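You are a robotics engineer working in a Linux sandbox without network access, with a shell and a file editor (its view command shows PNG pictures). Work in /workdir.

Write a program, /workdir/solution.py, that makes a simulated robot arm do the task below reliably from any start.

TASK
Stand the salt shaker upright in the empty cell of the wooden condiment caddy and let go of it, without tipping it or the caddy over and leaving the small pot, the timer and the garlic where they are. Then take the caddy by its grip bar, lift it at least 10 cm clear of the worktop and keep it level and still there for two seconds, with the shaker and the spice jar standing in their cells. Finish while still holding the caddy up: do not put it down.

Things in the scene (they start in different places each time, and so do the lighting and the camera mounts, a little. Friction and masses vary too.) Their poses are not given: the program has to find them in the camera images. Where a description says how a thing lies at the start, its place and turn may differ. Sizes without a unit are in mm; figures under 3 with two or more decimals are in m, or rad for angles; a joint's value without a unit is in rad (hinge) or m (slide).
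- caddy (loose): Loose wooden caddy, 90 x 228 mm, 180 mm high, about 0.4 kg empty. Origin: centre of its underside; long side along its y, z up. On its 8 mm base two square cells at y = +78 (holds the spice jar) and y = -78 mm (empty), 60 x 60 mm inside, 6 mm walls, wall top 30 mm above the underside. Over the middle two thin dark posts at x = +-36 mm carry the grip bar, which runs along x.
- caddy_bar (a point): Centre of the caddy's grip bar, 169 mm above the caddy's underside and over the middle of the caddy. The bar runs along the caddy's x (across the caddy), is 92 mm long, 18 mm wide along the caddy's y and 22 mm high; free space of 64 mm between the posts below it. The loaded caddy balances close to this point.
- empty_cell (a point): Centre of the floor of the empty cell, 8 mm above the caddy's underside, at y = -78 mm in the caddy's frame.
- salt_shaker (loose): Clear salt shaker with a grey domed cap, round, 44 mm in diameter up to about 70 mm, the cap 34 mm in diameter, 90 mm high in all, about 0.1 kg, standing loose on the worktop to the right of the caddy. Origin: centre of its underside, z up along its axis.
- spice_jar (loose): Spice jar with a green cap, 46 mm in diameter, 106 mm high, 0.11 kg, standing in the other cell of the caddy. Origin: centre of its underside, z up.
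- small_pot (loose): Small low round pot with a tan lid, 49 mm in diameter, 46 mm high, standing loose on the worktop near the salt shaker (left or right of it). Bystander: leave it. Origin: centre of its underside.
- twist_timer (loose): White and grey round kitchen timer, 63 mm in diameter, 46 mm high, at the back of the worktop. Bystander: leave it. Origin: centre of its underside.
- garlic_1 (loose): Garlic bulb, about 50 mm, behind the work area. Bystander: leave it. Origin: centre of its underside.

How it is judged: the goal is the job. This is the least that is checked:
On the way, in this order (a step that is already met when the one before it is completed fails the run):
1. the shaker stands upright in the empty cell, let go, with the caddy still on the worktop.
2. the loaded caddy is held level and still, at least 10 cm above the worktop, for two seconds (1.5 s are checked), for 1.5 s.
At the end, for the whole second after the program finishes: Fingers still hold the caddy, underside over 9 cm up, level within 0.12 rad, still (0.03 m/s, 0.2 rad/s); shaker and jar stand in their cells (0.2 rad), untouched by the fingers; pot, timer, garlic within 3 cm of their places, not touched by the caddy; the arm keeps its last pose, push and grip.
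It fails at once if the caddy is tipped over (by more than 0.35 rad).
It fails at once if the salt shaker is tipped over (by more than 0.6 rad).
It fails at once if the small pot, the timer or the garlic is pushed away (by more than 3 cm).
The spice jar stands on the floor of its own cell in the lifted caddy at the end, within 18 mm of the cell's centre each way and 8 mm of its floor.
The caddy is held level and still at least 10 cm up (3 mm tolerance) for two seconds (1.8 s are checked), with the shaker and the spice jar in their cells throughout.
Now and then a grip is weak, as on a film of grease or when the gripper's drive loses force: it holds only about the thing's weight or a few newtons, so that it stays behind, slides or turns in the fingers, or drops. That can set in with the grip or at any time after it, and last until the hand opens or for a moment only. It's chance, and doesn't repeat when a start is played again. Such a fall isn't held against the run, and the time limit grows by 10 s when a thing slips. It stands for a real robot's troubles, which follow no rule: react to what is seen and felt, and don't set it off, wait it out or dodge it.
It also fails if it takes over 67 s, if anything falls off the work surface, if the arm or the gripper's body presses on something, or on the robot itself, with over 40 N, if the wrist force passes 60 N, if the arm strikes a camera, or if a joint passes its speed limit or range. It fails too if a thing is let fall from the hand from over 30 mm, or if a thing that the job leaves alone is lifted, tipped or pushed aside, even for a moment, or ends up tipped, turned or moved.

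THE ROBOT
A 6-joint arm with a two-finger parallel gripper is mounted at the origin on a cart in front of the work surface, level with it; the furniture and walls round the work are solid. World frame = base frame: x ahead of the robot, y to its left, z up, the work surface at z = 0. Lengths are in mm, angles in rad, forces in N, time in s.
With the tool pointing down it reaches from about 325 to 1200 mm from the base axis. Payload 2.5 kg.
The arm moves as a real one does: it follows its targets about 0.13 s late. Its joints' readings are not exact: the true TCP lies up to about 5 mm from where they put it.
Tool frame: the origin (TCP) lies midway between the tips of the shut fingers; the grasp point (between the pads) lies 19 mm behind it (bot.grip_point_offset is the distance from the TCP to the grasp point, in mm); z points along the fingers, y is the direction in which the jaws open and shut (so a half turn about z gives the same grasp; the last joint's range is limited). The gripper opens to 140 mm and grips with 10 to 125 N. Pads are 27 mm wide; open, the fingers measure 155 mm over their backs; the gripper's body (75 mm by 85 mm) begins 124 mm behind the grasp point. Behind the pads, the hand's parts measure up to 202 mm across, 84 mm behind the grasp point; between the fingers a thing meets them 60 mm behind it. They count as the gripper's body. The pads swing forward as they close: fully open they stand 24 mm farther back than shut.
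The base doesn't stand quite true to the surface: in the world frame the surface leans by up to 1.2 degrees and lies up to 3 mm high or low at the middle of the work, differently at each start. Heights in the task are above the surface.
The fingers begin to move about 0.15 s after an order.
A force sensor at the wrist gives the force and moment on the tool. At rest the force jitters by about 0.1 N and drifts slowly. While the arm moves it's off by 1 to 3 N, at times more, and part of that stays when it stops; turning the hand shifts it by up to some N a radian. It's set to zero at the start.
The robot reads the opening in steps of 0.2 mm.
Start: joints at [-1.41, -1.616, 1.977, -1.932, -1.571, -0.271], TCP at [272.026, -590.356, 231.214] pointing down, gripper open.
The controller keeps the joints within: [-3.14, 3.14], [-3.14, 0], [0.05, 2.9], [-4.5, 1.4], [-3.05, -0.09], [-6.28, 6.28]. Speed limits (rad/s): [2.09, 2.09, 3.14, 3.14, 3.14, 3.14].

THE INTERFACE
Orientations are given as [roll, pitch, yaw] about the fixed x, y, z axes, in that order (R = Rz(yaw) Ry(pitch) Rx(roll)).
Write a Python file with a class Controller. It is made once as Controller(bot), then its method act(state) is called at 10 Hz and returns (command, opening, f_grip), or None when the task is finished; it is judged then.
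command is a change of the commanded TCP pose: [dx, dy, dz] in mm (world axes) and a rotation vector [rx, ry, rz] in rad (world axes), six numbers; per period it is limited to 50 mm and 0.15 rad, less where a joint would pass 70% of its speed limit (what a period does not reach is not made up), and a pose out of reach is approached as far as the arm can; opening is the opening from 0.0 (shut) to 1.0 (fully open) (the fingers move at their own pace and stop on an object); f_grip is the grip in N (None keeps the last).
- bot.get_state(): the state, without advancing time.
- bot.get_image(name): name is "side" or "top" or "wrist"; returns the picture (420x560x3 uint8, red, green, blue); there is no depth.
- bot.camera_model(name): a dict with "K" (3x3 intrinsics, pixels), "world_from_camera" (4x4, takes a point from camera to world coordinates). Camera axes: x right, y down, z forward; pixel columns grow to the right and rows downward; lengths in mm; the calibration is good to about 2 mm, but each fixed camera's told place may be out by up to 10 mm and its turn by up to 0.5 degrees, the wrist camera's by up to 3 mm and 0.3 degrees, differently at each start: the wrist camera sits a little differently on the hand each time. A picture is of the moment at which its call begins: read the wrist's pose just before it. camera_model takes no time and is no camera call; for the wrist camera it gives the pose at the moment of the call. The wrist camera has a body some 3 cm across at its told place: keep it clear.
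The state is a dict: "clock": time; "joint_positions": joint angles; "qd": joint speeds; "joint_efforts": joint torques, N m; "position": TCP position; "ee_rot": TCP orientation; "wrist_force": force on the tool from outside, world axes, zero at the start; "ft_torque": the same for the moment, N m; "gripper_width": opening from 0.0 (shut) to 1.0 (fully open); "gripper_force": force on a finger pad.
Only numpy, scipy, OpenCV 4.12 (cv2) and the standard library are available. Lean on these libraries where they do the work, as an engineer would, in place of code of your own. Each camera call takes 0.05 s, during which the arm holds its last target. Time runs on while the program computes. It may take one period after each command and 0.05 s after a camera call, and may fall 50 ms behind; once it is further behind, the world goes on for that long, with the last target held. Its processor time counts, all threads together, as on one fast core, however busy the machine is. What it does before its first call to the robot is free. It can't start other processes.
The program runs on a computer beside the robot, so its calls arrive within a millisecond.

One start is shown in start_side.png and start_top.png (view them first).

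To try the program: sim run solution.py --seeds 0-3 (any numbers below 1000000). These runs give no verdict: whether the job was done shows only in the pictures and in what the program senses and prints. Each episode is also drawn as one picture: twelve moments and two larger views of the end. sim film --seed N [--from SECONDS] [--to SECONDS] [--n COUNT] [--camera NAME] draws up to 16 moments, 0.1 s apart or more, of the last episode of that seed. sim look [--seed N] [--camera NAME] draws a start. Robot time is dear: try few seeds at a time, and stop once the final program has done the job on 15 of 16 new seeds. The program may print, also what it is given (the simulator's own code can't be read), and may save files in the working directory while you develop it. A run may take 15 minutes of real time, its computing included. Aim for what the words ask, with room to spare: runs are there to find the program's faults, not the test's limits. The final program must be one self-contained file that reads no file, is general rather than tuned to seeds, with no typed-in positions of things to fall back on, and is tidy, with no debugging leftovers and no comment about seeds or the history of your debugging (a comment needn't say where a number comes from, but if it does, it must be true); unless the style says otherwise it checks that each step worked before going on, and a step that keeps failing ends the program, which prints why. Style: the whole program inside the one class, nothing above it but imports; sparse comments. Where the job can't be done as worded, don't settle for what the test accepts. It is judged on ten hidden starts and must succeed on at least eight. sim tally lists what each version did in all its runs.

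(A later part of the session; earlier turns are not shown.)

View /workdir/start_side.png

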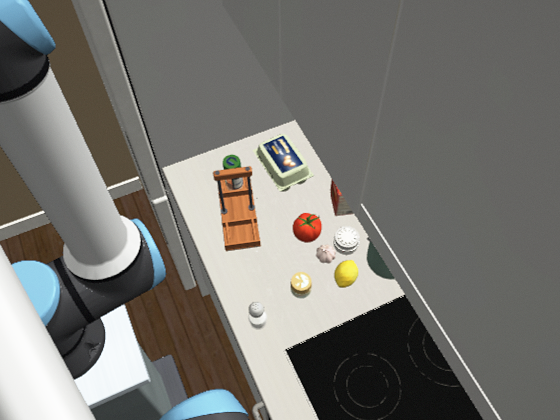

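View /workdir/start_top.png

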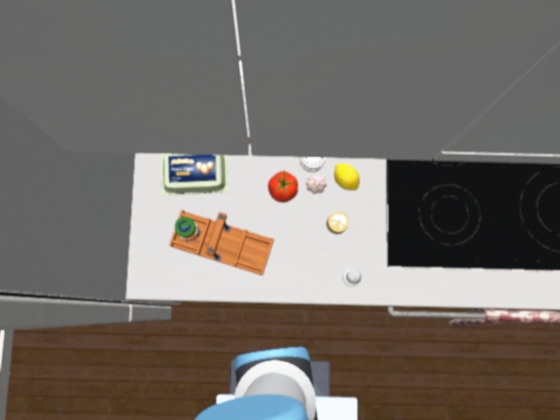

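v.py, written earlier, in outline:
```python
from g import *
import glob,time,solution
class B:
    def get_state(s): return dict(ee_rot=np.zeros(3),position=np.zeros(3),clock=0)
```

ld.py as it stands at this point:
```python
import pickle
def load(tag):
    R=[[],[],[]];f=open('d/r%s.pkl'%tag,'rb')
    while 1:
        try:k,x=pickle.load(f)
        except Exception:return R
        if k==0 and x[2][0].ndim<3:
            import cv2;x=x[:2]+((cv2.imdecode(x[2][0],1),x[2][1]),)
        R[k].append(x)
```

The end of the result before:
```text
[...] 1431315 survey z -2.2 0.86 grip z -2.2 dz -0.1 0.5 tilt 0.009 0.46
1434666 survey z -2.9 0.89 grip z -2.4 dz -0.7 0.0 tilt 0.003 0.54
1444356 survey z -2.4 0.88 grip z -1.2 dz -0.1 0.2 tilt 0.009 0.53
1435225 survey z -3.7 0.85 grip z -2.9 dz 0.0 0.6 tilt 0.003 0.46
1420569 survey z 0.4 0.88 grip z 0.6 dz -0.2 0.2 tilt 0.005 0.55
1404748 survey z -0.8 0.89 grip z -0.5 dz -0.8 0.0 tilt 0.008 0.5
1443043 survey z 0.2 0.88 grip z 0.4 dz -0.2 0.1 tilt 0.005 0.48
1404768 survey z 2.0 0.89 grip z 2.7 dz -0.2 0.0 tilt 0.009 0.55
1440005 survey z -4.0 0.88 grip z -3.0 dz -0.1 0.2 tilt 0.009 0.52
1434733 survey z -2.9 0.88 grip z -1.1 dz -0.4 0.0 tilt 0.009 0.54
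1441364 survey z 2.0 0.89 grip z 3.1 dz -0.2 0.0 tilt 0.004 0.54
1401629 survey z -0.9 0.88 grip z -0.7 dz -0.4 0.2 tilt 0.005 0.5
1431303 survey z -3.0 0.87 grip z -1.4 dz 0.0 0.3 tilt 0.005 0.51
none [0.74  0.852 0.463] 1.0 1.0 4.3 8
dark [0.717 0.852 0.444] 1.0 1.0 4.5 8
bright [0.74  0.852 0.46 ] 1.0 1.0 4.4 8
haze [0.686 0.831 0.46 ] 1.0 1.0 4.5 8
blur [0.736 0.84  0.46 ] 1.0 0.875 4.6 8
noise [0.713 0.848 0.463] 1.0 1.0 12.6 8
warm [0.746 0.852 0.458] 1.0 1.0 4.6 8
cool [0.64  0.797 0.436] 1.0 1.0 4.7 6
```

```bash
cd /workdir; cat > t5.py <<'E'
from v import *
from ld import load
for t in '1431315 1434666 1444356 1435225 1420569 1404748 1443043 1404768 1431806 1401629'.split():
  L,F,S=load(t);g=[x for x in F if x[2]=='cap'][0][4][0][:3]
  for k in ([1,1,1],[.9,1,1.1]):
    W=lambda i:(np.clip(L[i][2][0]*np.array(k),0,255).astype(np.uint8),L[i][2][1])
    P=C._spot_shaker(W(0),W(1));print(t,C._spot_caddy(W(0)) is not None,[(round(np.linalg.norm(p-g)),round(C._match_shaker(W(0),p,10)[1]+C._match_shaker(W(1),p,35)[1],2)) for p in P],end=' | ')
  print()
E
python3 t5.py
```

```text
1431315 True [(16, 1.36), (279, 0.94)] | 1431315 True [(16, 1.37), (96, 1.25), (284, 0.9)] | 
1434666 True [(15, 1.65), (118, 0.9), (345, 0.74)] | 1434666 True [(15, 1.51), (118, 1.17), (79, 0.85)] | 
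1444356 True [(8, 1.46)] | 1444356 True [(9, 1.3), (78, 1.27), (91, 0.85)] | 
1435225 True [(7, 1.44)] | 1435225 True [(7, 1.37), (93, 1.26), (354, 0.7)] | 
1420569 True [(12, 1.14)] | 1420569 True [(223, 1.24), (12, 1.06), (122, 0.88)] | 
1404748 True [(7, 1.34), (350, 0.55)] | 1404748 True [(81, 1.22), (7, 1.31), (179, 0.87)] | 
1443043 True [(13, 1.48), (157, 0.66), (213, 0.44)] | 1443043 True [(13, 1.48), (285, 1.33), (157, 1.01)] | 
1404768 True [(15, 1.54)] | 1404768 True [(15, 1.62), (117, 1.17), (128, 0.7)] | 
1431806 True [(10, 1.43)] | 1431806 True [(249, 1.44), (10, 1.35), (474, 0.76)] | 
1401629 True [(14, 1.57), (279, 0.5), (131, 0.6)] | 1401629 True [(14, 1.5), (194, 1.29), (131, 0.89)] |
```

```bash
cd /workdir; awk 'length>120' solution.py; md5sum solution.py; sim run solution.py --seeds 300-307 | grep -v drawn
```

```text
61aa1a4750c6737e53f314a28e5cd750  solution.py
seed 300: ran (34.45 s, 0.05 s of it while the program computed)
  peaks (forces smoothed over 0.04 s; joint_speed as a share of its limit): {'wrist_N': 13.43, 'joint_speed': 0.48}
  printed:
     21.2 s  the shaker stands in its cell
     33.1 s  holding the loaded caddy 123 mm up, 0.001 rad off level
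seed 301: ran (31.4 s, 0.05 s of it while the program computed)
  peaks (forces smoothed over 0.04 s; joint_speed as a share of its limit): {'wrist_N': 20.36, 'joint_speed': 0.48}
  printed:
     18.4 s  the shaker stands in its cell
     30.1 s  holding the loaded caddy 119 mm up, 0.020 rad off level
seed 302: ran (32.6 s)
  peaks (forces smoothed over 0.04 s; joint_speed as a share of its limit): {'wrist_N': 18.83, 'joint_speed': 0.49}
  printed:
     19.6 s  the shaker stands in its cell
     31.2 s  holding the loaded caddy 120 mm up, 0.009 rad off level
seed 303: ran (32.35 s, 0.05 s of it while the program computed)
  peaks (forces smoothed over 0.04 s; joint_speed as a share of its limit): {'wrist_N': 20.41, 'joint_speed': 0.47}
  printed:
     19.3 s  the shaker stands in its cell
     31.0 s  holding the loaded caddy 125 mm up, 0.007 rad off level
seed 304: ran (33.56 s, 0.06 s of it while the program computed)
  peaks (forces smoothed over 0.04 s; joint_speed as a share of its limit): {'wrist_N': 19.75, 'joint_speed': 0.48}
  printed:
     20.7 s  the shaker stands in its cell
     32.2 s  holding the loaded caddy 124 mm up, 0.011 rad off level
seed 305: ran (34.6 s, 0.05 s of it while the program computed)
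  peaks (forces smoothed over 0.04 s; joint_speed as a share of its limit): {'wrist_N': 19.07, 'joint_speed': 0.49}
  printed:
     21.6 s  the shaker stands in its cell
     33.2 s  holding the loaded caddy 123 mm up, 0.014 rad off level
seed 306: ran (30.16 s, 0.06 s of it while the program computed)
  peaks (forces smoothed over 0.04 s; joint_speed as a share of its limit): {'wrist_N': 21.86, 'joint_speed': 0.48}
  printed:
     17.7 s  the shaker stands in its cell
     28.8 s  holding the loaded caddy 123 mm up, 0.012 rad off level
seed 307: ran (31.65 s, 0.05 s of it while the program computed)
  peaks (forces smoothed over 0.04 s; joint_speed as a share of its limit): {'wrist_N': 17.46, 'joint_speed': 0.47}
  printed:
     18.9 s  the shaker stands in its cell
     30.3 s  holding the loaded caddy 123 mm up, 0.015 rad off level
8 run
```

```bash
cd /workdir; sim run solution.py --seeds 308-315 | grep -v drawn; python3 -c "
import cv2,glob,numpy as np
o=[];p=[]
for s in range(300,316):
    i=cv2.imread(glob.glob('pics/film_*_%d.png'%s)[0]);w=cv2.resize(i[675:,:600],(440,330));cv2.putText(w,str(s),(5,25),0,.8,(0,255,255),2);o.append(w)
    a=cv2.resize(i[55:185,80:220],None,fx=1.6,fy=1.6);b=cv2.resize(i[505:635,980:1120],None,fx=1.6,fy=1.6);p.append(np.hstack([a,b]))
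cv2.imwrite('m.png',np.vstack([np.hstack(o[i:i+4]) for i in range(0,16,4)]))
cv2.imwrite('m2.png',np.vstack([np.hstack(p[i:i+4]) for i in range(0,16,4)]))"
```

View /workdir/m.png

View /workdir/m2.png

```text
seed 308: ran (33.25 s, 0.05 s of it while the program computed)
  peaks (forces smoothed over 0.04 s; joint_speed as a share of its limit): {'wrist_N': 25.84, 'joint_speed': 0.46}
  printed:
     20.2 s  the shaker stands in its cell
     31.9 s  holding the loaded caddy 124 mm up, 0.011 rad off level
seed 309: ran (34.36 s, 0.06 s of it while the program computed)
  peaks (forces smoothed over 0.04 s; joint_speed as a share of its limit): {'wrist_N': 14.25, 'joint_speed': 0.47}
  printed:
     21.7 s  the shaker stands in its cell
     33.0 s  holding the loaded caddy 119 mm up, 0.005 rad off level
seed 310: ran (38.86 s, 0.06 s of it while the program computed)
  peaks (forces smoothed over 0.04 s; joint_speed as a share of its limit): {'wrist_N': 18.34, 'joint_speed': 0.49}
  printed:
     18.8 s  the shaker stands in its cell
     25.9 s  the caddy is not held properly
     37.5 s  holding the loaded caddy 123 mm up, 0.015 rad off level
seed 311: ran (32.51 s, 0.06 s of it while the program computed)
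  peaks (forces smoothed over 0.04 s; joint_speed as a share of its limit): {'wrist_N': 13.34, 'joint_speed': 0.51}
  printed:
     19.6 s  the shaker stands in its cell
     31.2 s  holding the loaded caddy 123 mm up, 0.002 rad off level
seed 312: ran (32.85 s, 0.05 s of it while the program computed)
  peaks (forces smoothed over 0.04 s; joint_speed as a share of its limit): {'wrist_N': 20.8, 'joint_speed': 0.5}
  printed:
     19.6 s  the shaker stands in its cell
     31.5 s  holding the loaded caddy 123 mm up, 0.012 rad off level
seed 313: ran (33.55 s)
  peaks (forces smoothed over 0.04 s; joint_speed as a share of its limit): {'wrist_N': 19.99, 'joint_speed': 0.49}
  printed:
     20.5 s  the shaker stands in its cell
     32.2 s  holding the loaded caddy 124 mm up, 0.010 rad off level
seed 314: ran (39.21 s, 0.06 s of it while the program computed)
  peaks (forces smoothed over 0.04 s; joint_speed as a share of its limit): {'wrist_N': 24.22, 'joint_speed': 0.46}
  printed:
     17.9 s  the shaker stands in its cell
     25.0 s  the caddy is not held properly
     37.9 s  holding the loaded caddy 123 mm up, 0.008 rad off level
seed 315: ran (32.66 s, 0.06 s of it while the program computed)
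  peaks (forces smoothed over 0.04 s; joint_speed as a share of its limit): {'wrist_N': 16.2, 'joint_speed': 0.49}
  printed:
     19.5 s  the shaker stands in its cell
     31.3 s  holding the loaded caddy 123 mm up, 0.013 rad off level
8 run
```

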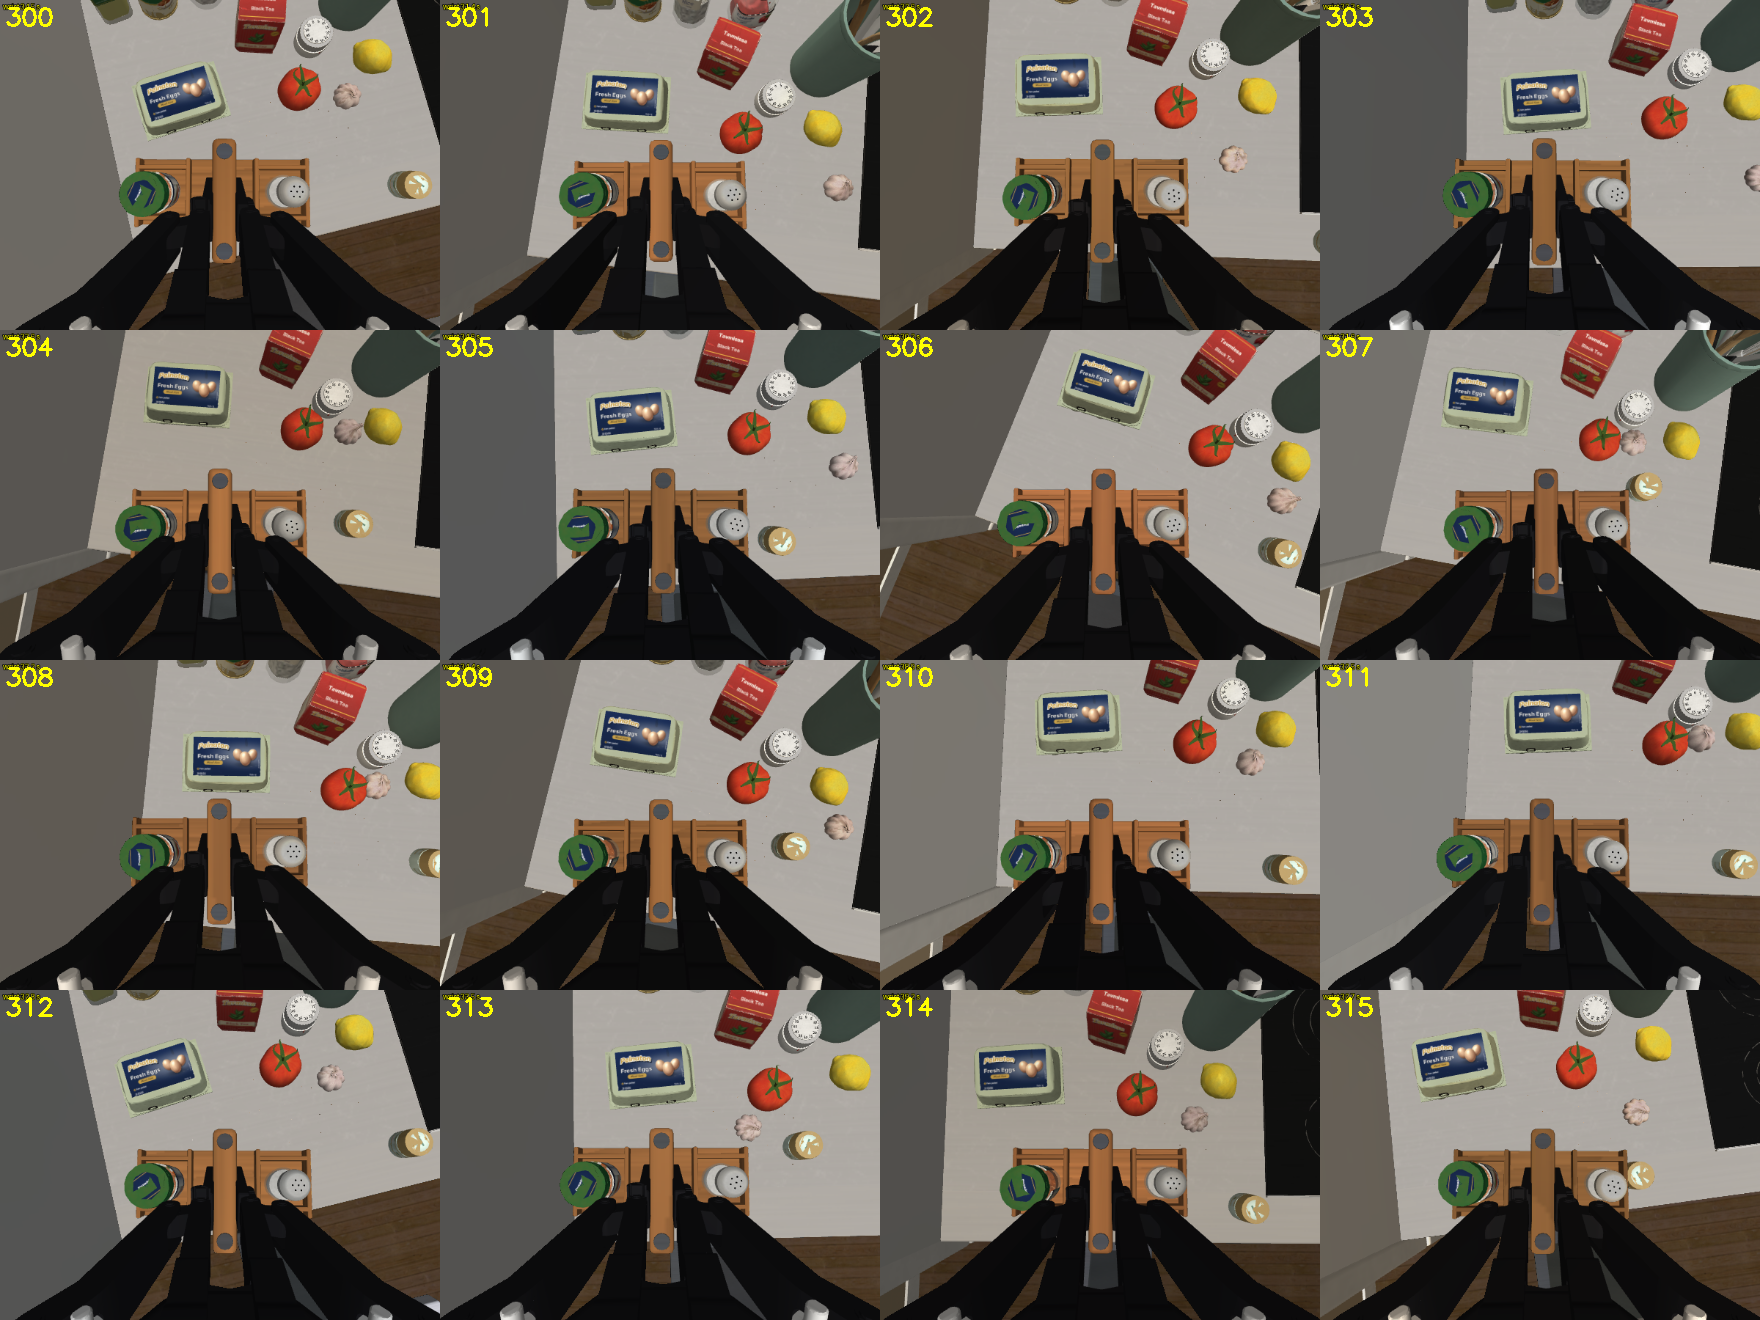

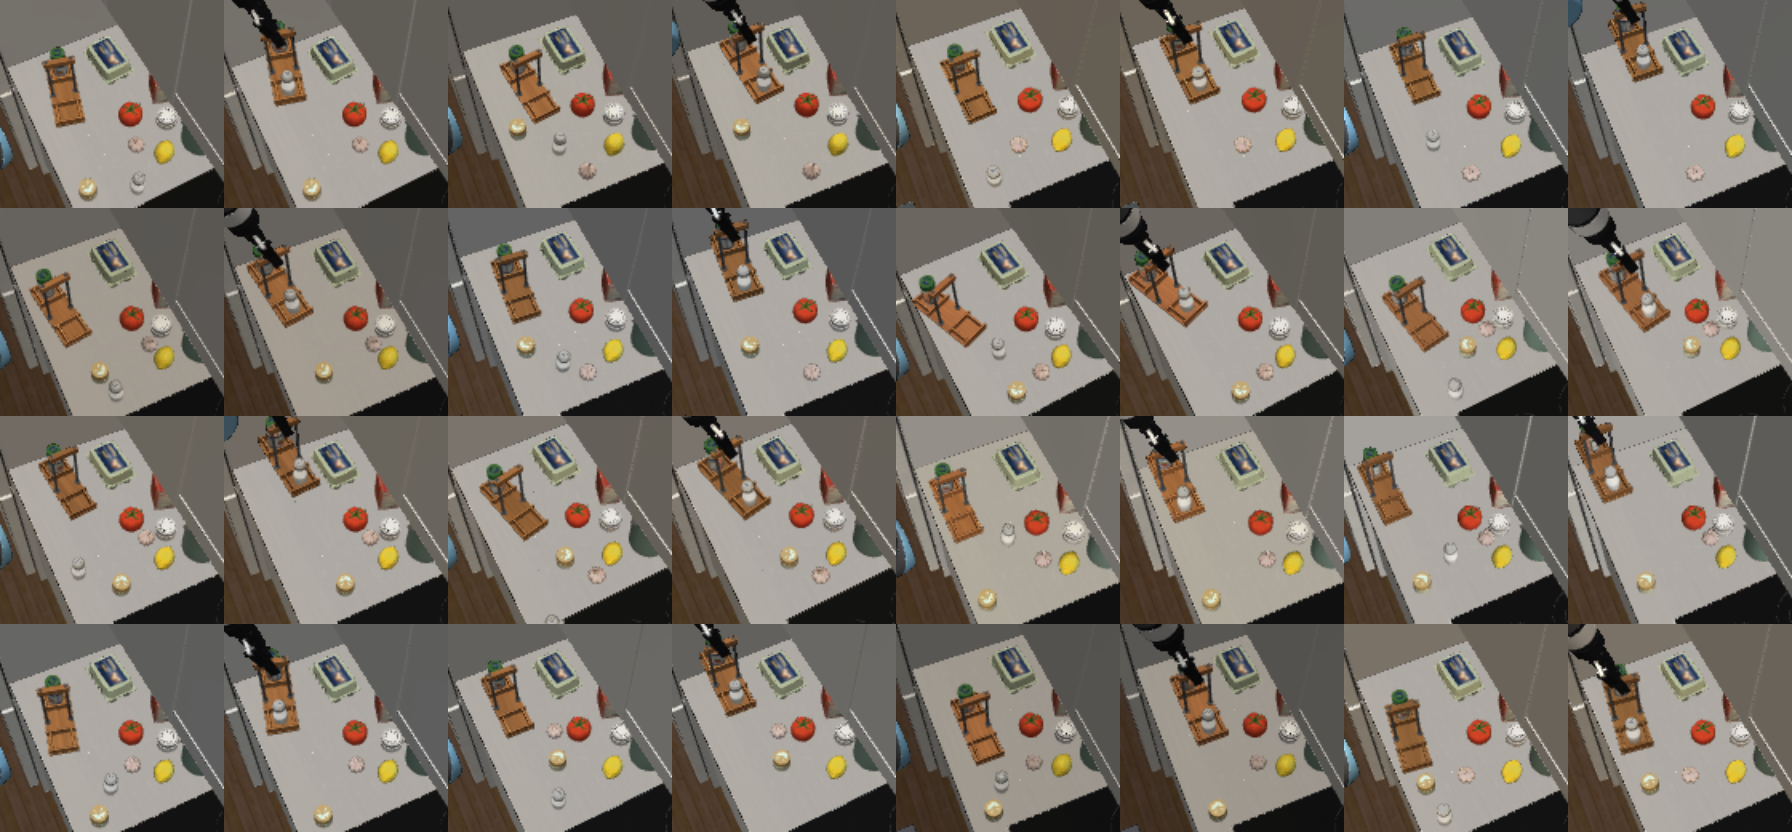

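```bash
cd /workdir; a=$(sim film --seed 310 --from 25.2 --to 27.3 --n 8 --camera side | awk '{print $2}'); b=$(sim film --seed 314 --from 24.3 --to 26.4 --n 8 --camera side| awk '{print $2}'); python3 -c "
import cv2,numpy as np
cv2.imwrite('pics/regrips.png',np.vstack([cv2.imread('$a'),cv2.imread('$b')]))"; sim tally | tail -30; mkdir -p dev; mv *.pkl *.sh m*.png d lk $(ls *.py | grep -v solution.py) dev/; rm -rf __pycache__; ls; md5sum solution.py; grep -n '#' solution.py
```

View /workdir/pics/regrips.png

```text
versions 1-5: 24 runs
version 6, dev.py: 1 runs, on seeds 0; peak wrist force 16 N, highest fall 0 mm, largest shift of a thing to be left alone 0 mm
version 7, dev.py: 1 runs, on seeds 0; peak wrist force 59 N, highest fall 0 mm, largest shift of a thing to be left alone 0 mm
version 8, dev.py: 7 runs, on seeds 0-6; peak wrist force 23 N, highest fall 0 mm, largest shift of a thing to be left alone 0 mm
version 9, dev.py: 8 runs, on seeds 10-17; peak wrist force 20 N, highest fall 0 mm, largest shift of a thing to be left alone 0 mm
version 10, dev.py: 1 runs, on seeds 14; peak wrist force 8 N, highest fall 0 mm, largest shift of a thing to be left alone 0 mm
version 11, dev.py: 3 runs, on seeds 10-11,14; peak wrist force 24 N, highest fall 0 mm, largest shift of a thing to be left alone 0 mm
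version 12, dev.py: 4 runs, on seeds 0-1,3-4; peak wrist force 26 N, highest fall 90 mm, largest shift of a thing to be left alone 1 mm
version 13, dev.py: 2 runs, on seeds 0-1; peak wrist force 19 N, highest fall 1 mm, largest shift of a thing to be left alone 0 mm
version 14, dev.py: 3 runs, on seeds 19-20,27; peak wrist force 25 N, highest fall 0 mm, largest shift of a thing to be left alone 0 mm
version 15, solution.py: 8 runs, on seeds 100-107; peak wrist force 30 N, highest fall 0 mm, largest shift of a thing to be left alone 0 mm
version 16, dev.py: 3 runs, on seeds 104,219,259; peak wrist force 25 N, highest fall 0 mm, largest shift of a thing to be left alone 0 mm
version 17, solution.py as it stands: 16 runs, on seeds 300-315; peak wrist force 26 N, highest fall 0 mm, largest shift of a thing to be left alone 0 mm
dev
pics
solution.py
start_side.png
start_top.png
61aa1a4750c6737e53f314a28e5cd750  solution.py
20:    LEAN = 0.3  # keeps the wrist off the wall cabinets and puts the camera over the grasp point
21:    HEADINGS = (-0.5, 1.3)  # within these the hand leans away from the cabinets
22:    CABINET_X, CABINET_Z = 590.0, 445.0  # front and underside of the wall cabinets
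72:    # ---- geometry
94:    # ---- vision
220:        # Slices from the bottom up: radius, height, (salt's side, salt's top, cap, slope of the dome).
253:        # The shaker is grey and leaves the surroundings of its outline as bright as the worktop.
276:        plan = 200 * (plan / np.median(plan, axis=(0, 1)))  # the worktop is the white reference
341:    # ---- motion
452:    # ---- the shaker
569:            # The shaker pivots between the fingertips, so its foot swings against its cap.
627:    # ---- the caddy
700:    # ---- the job
```

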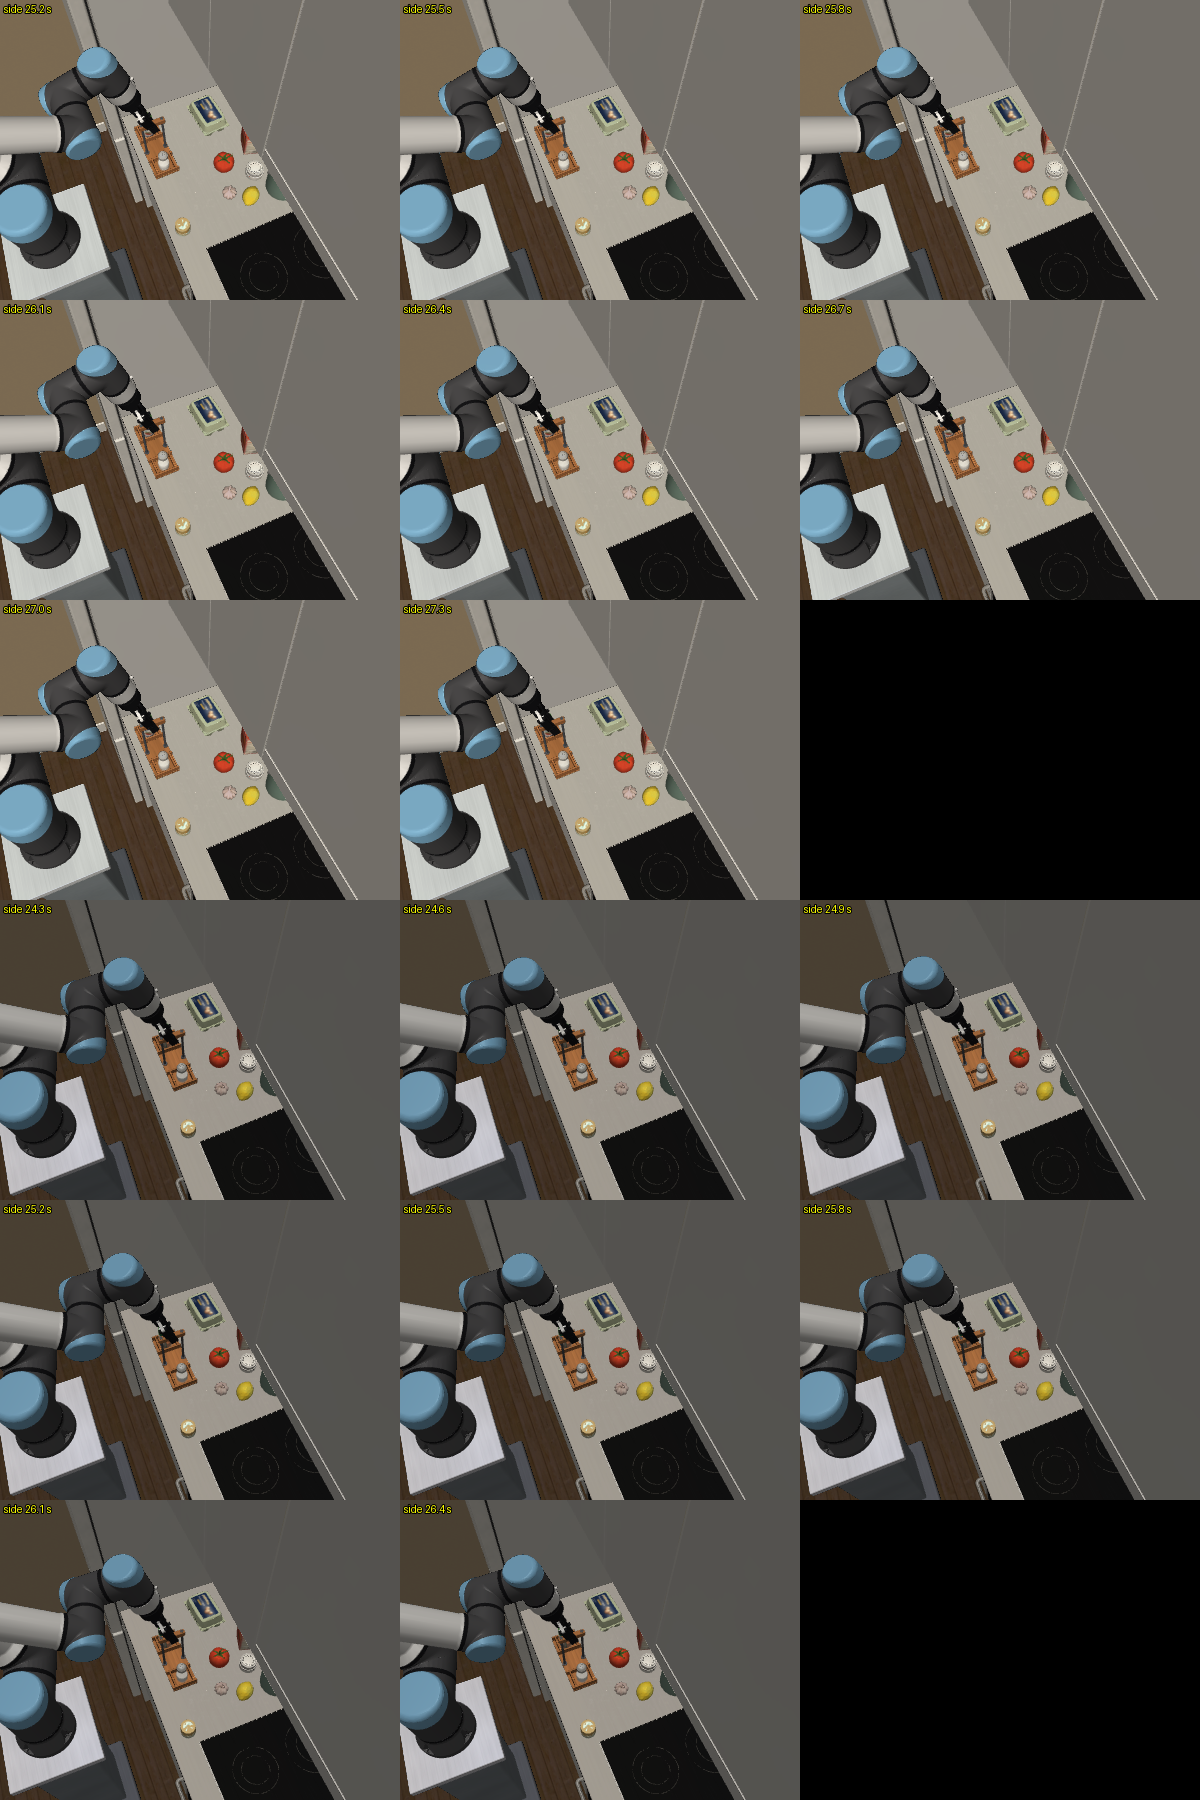

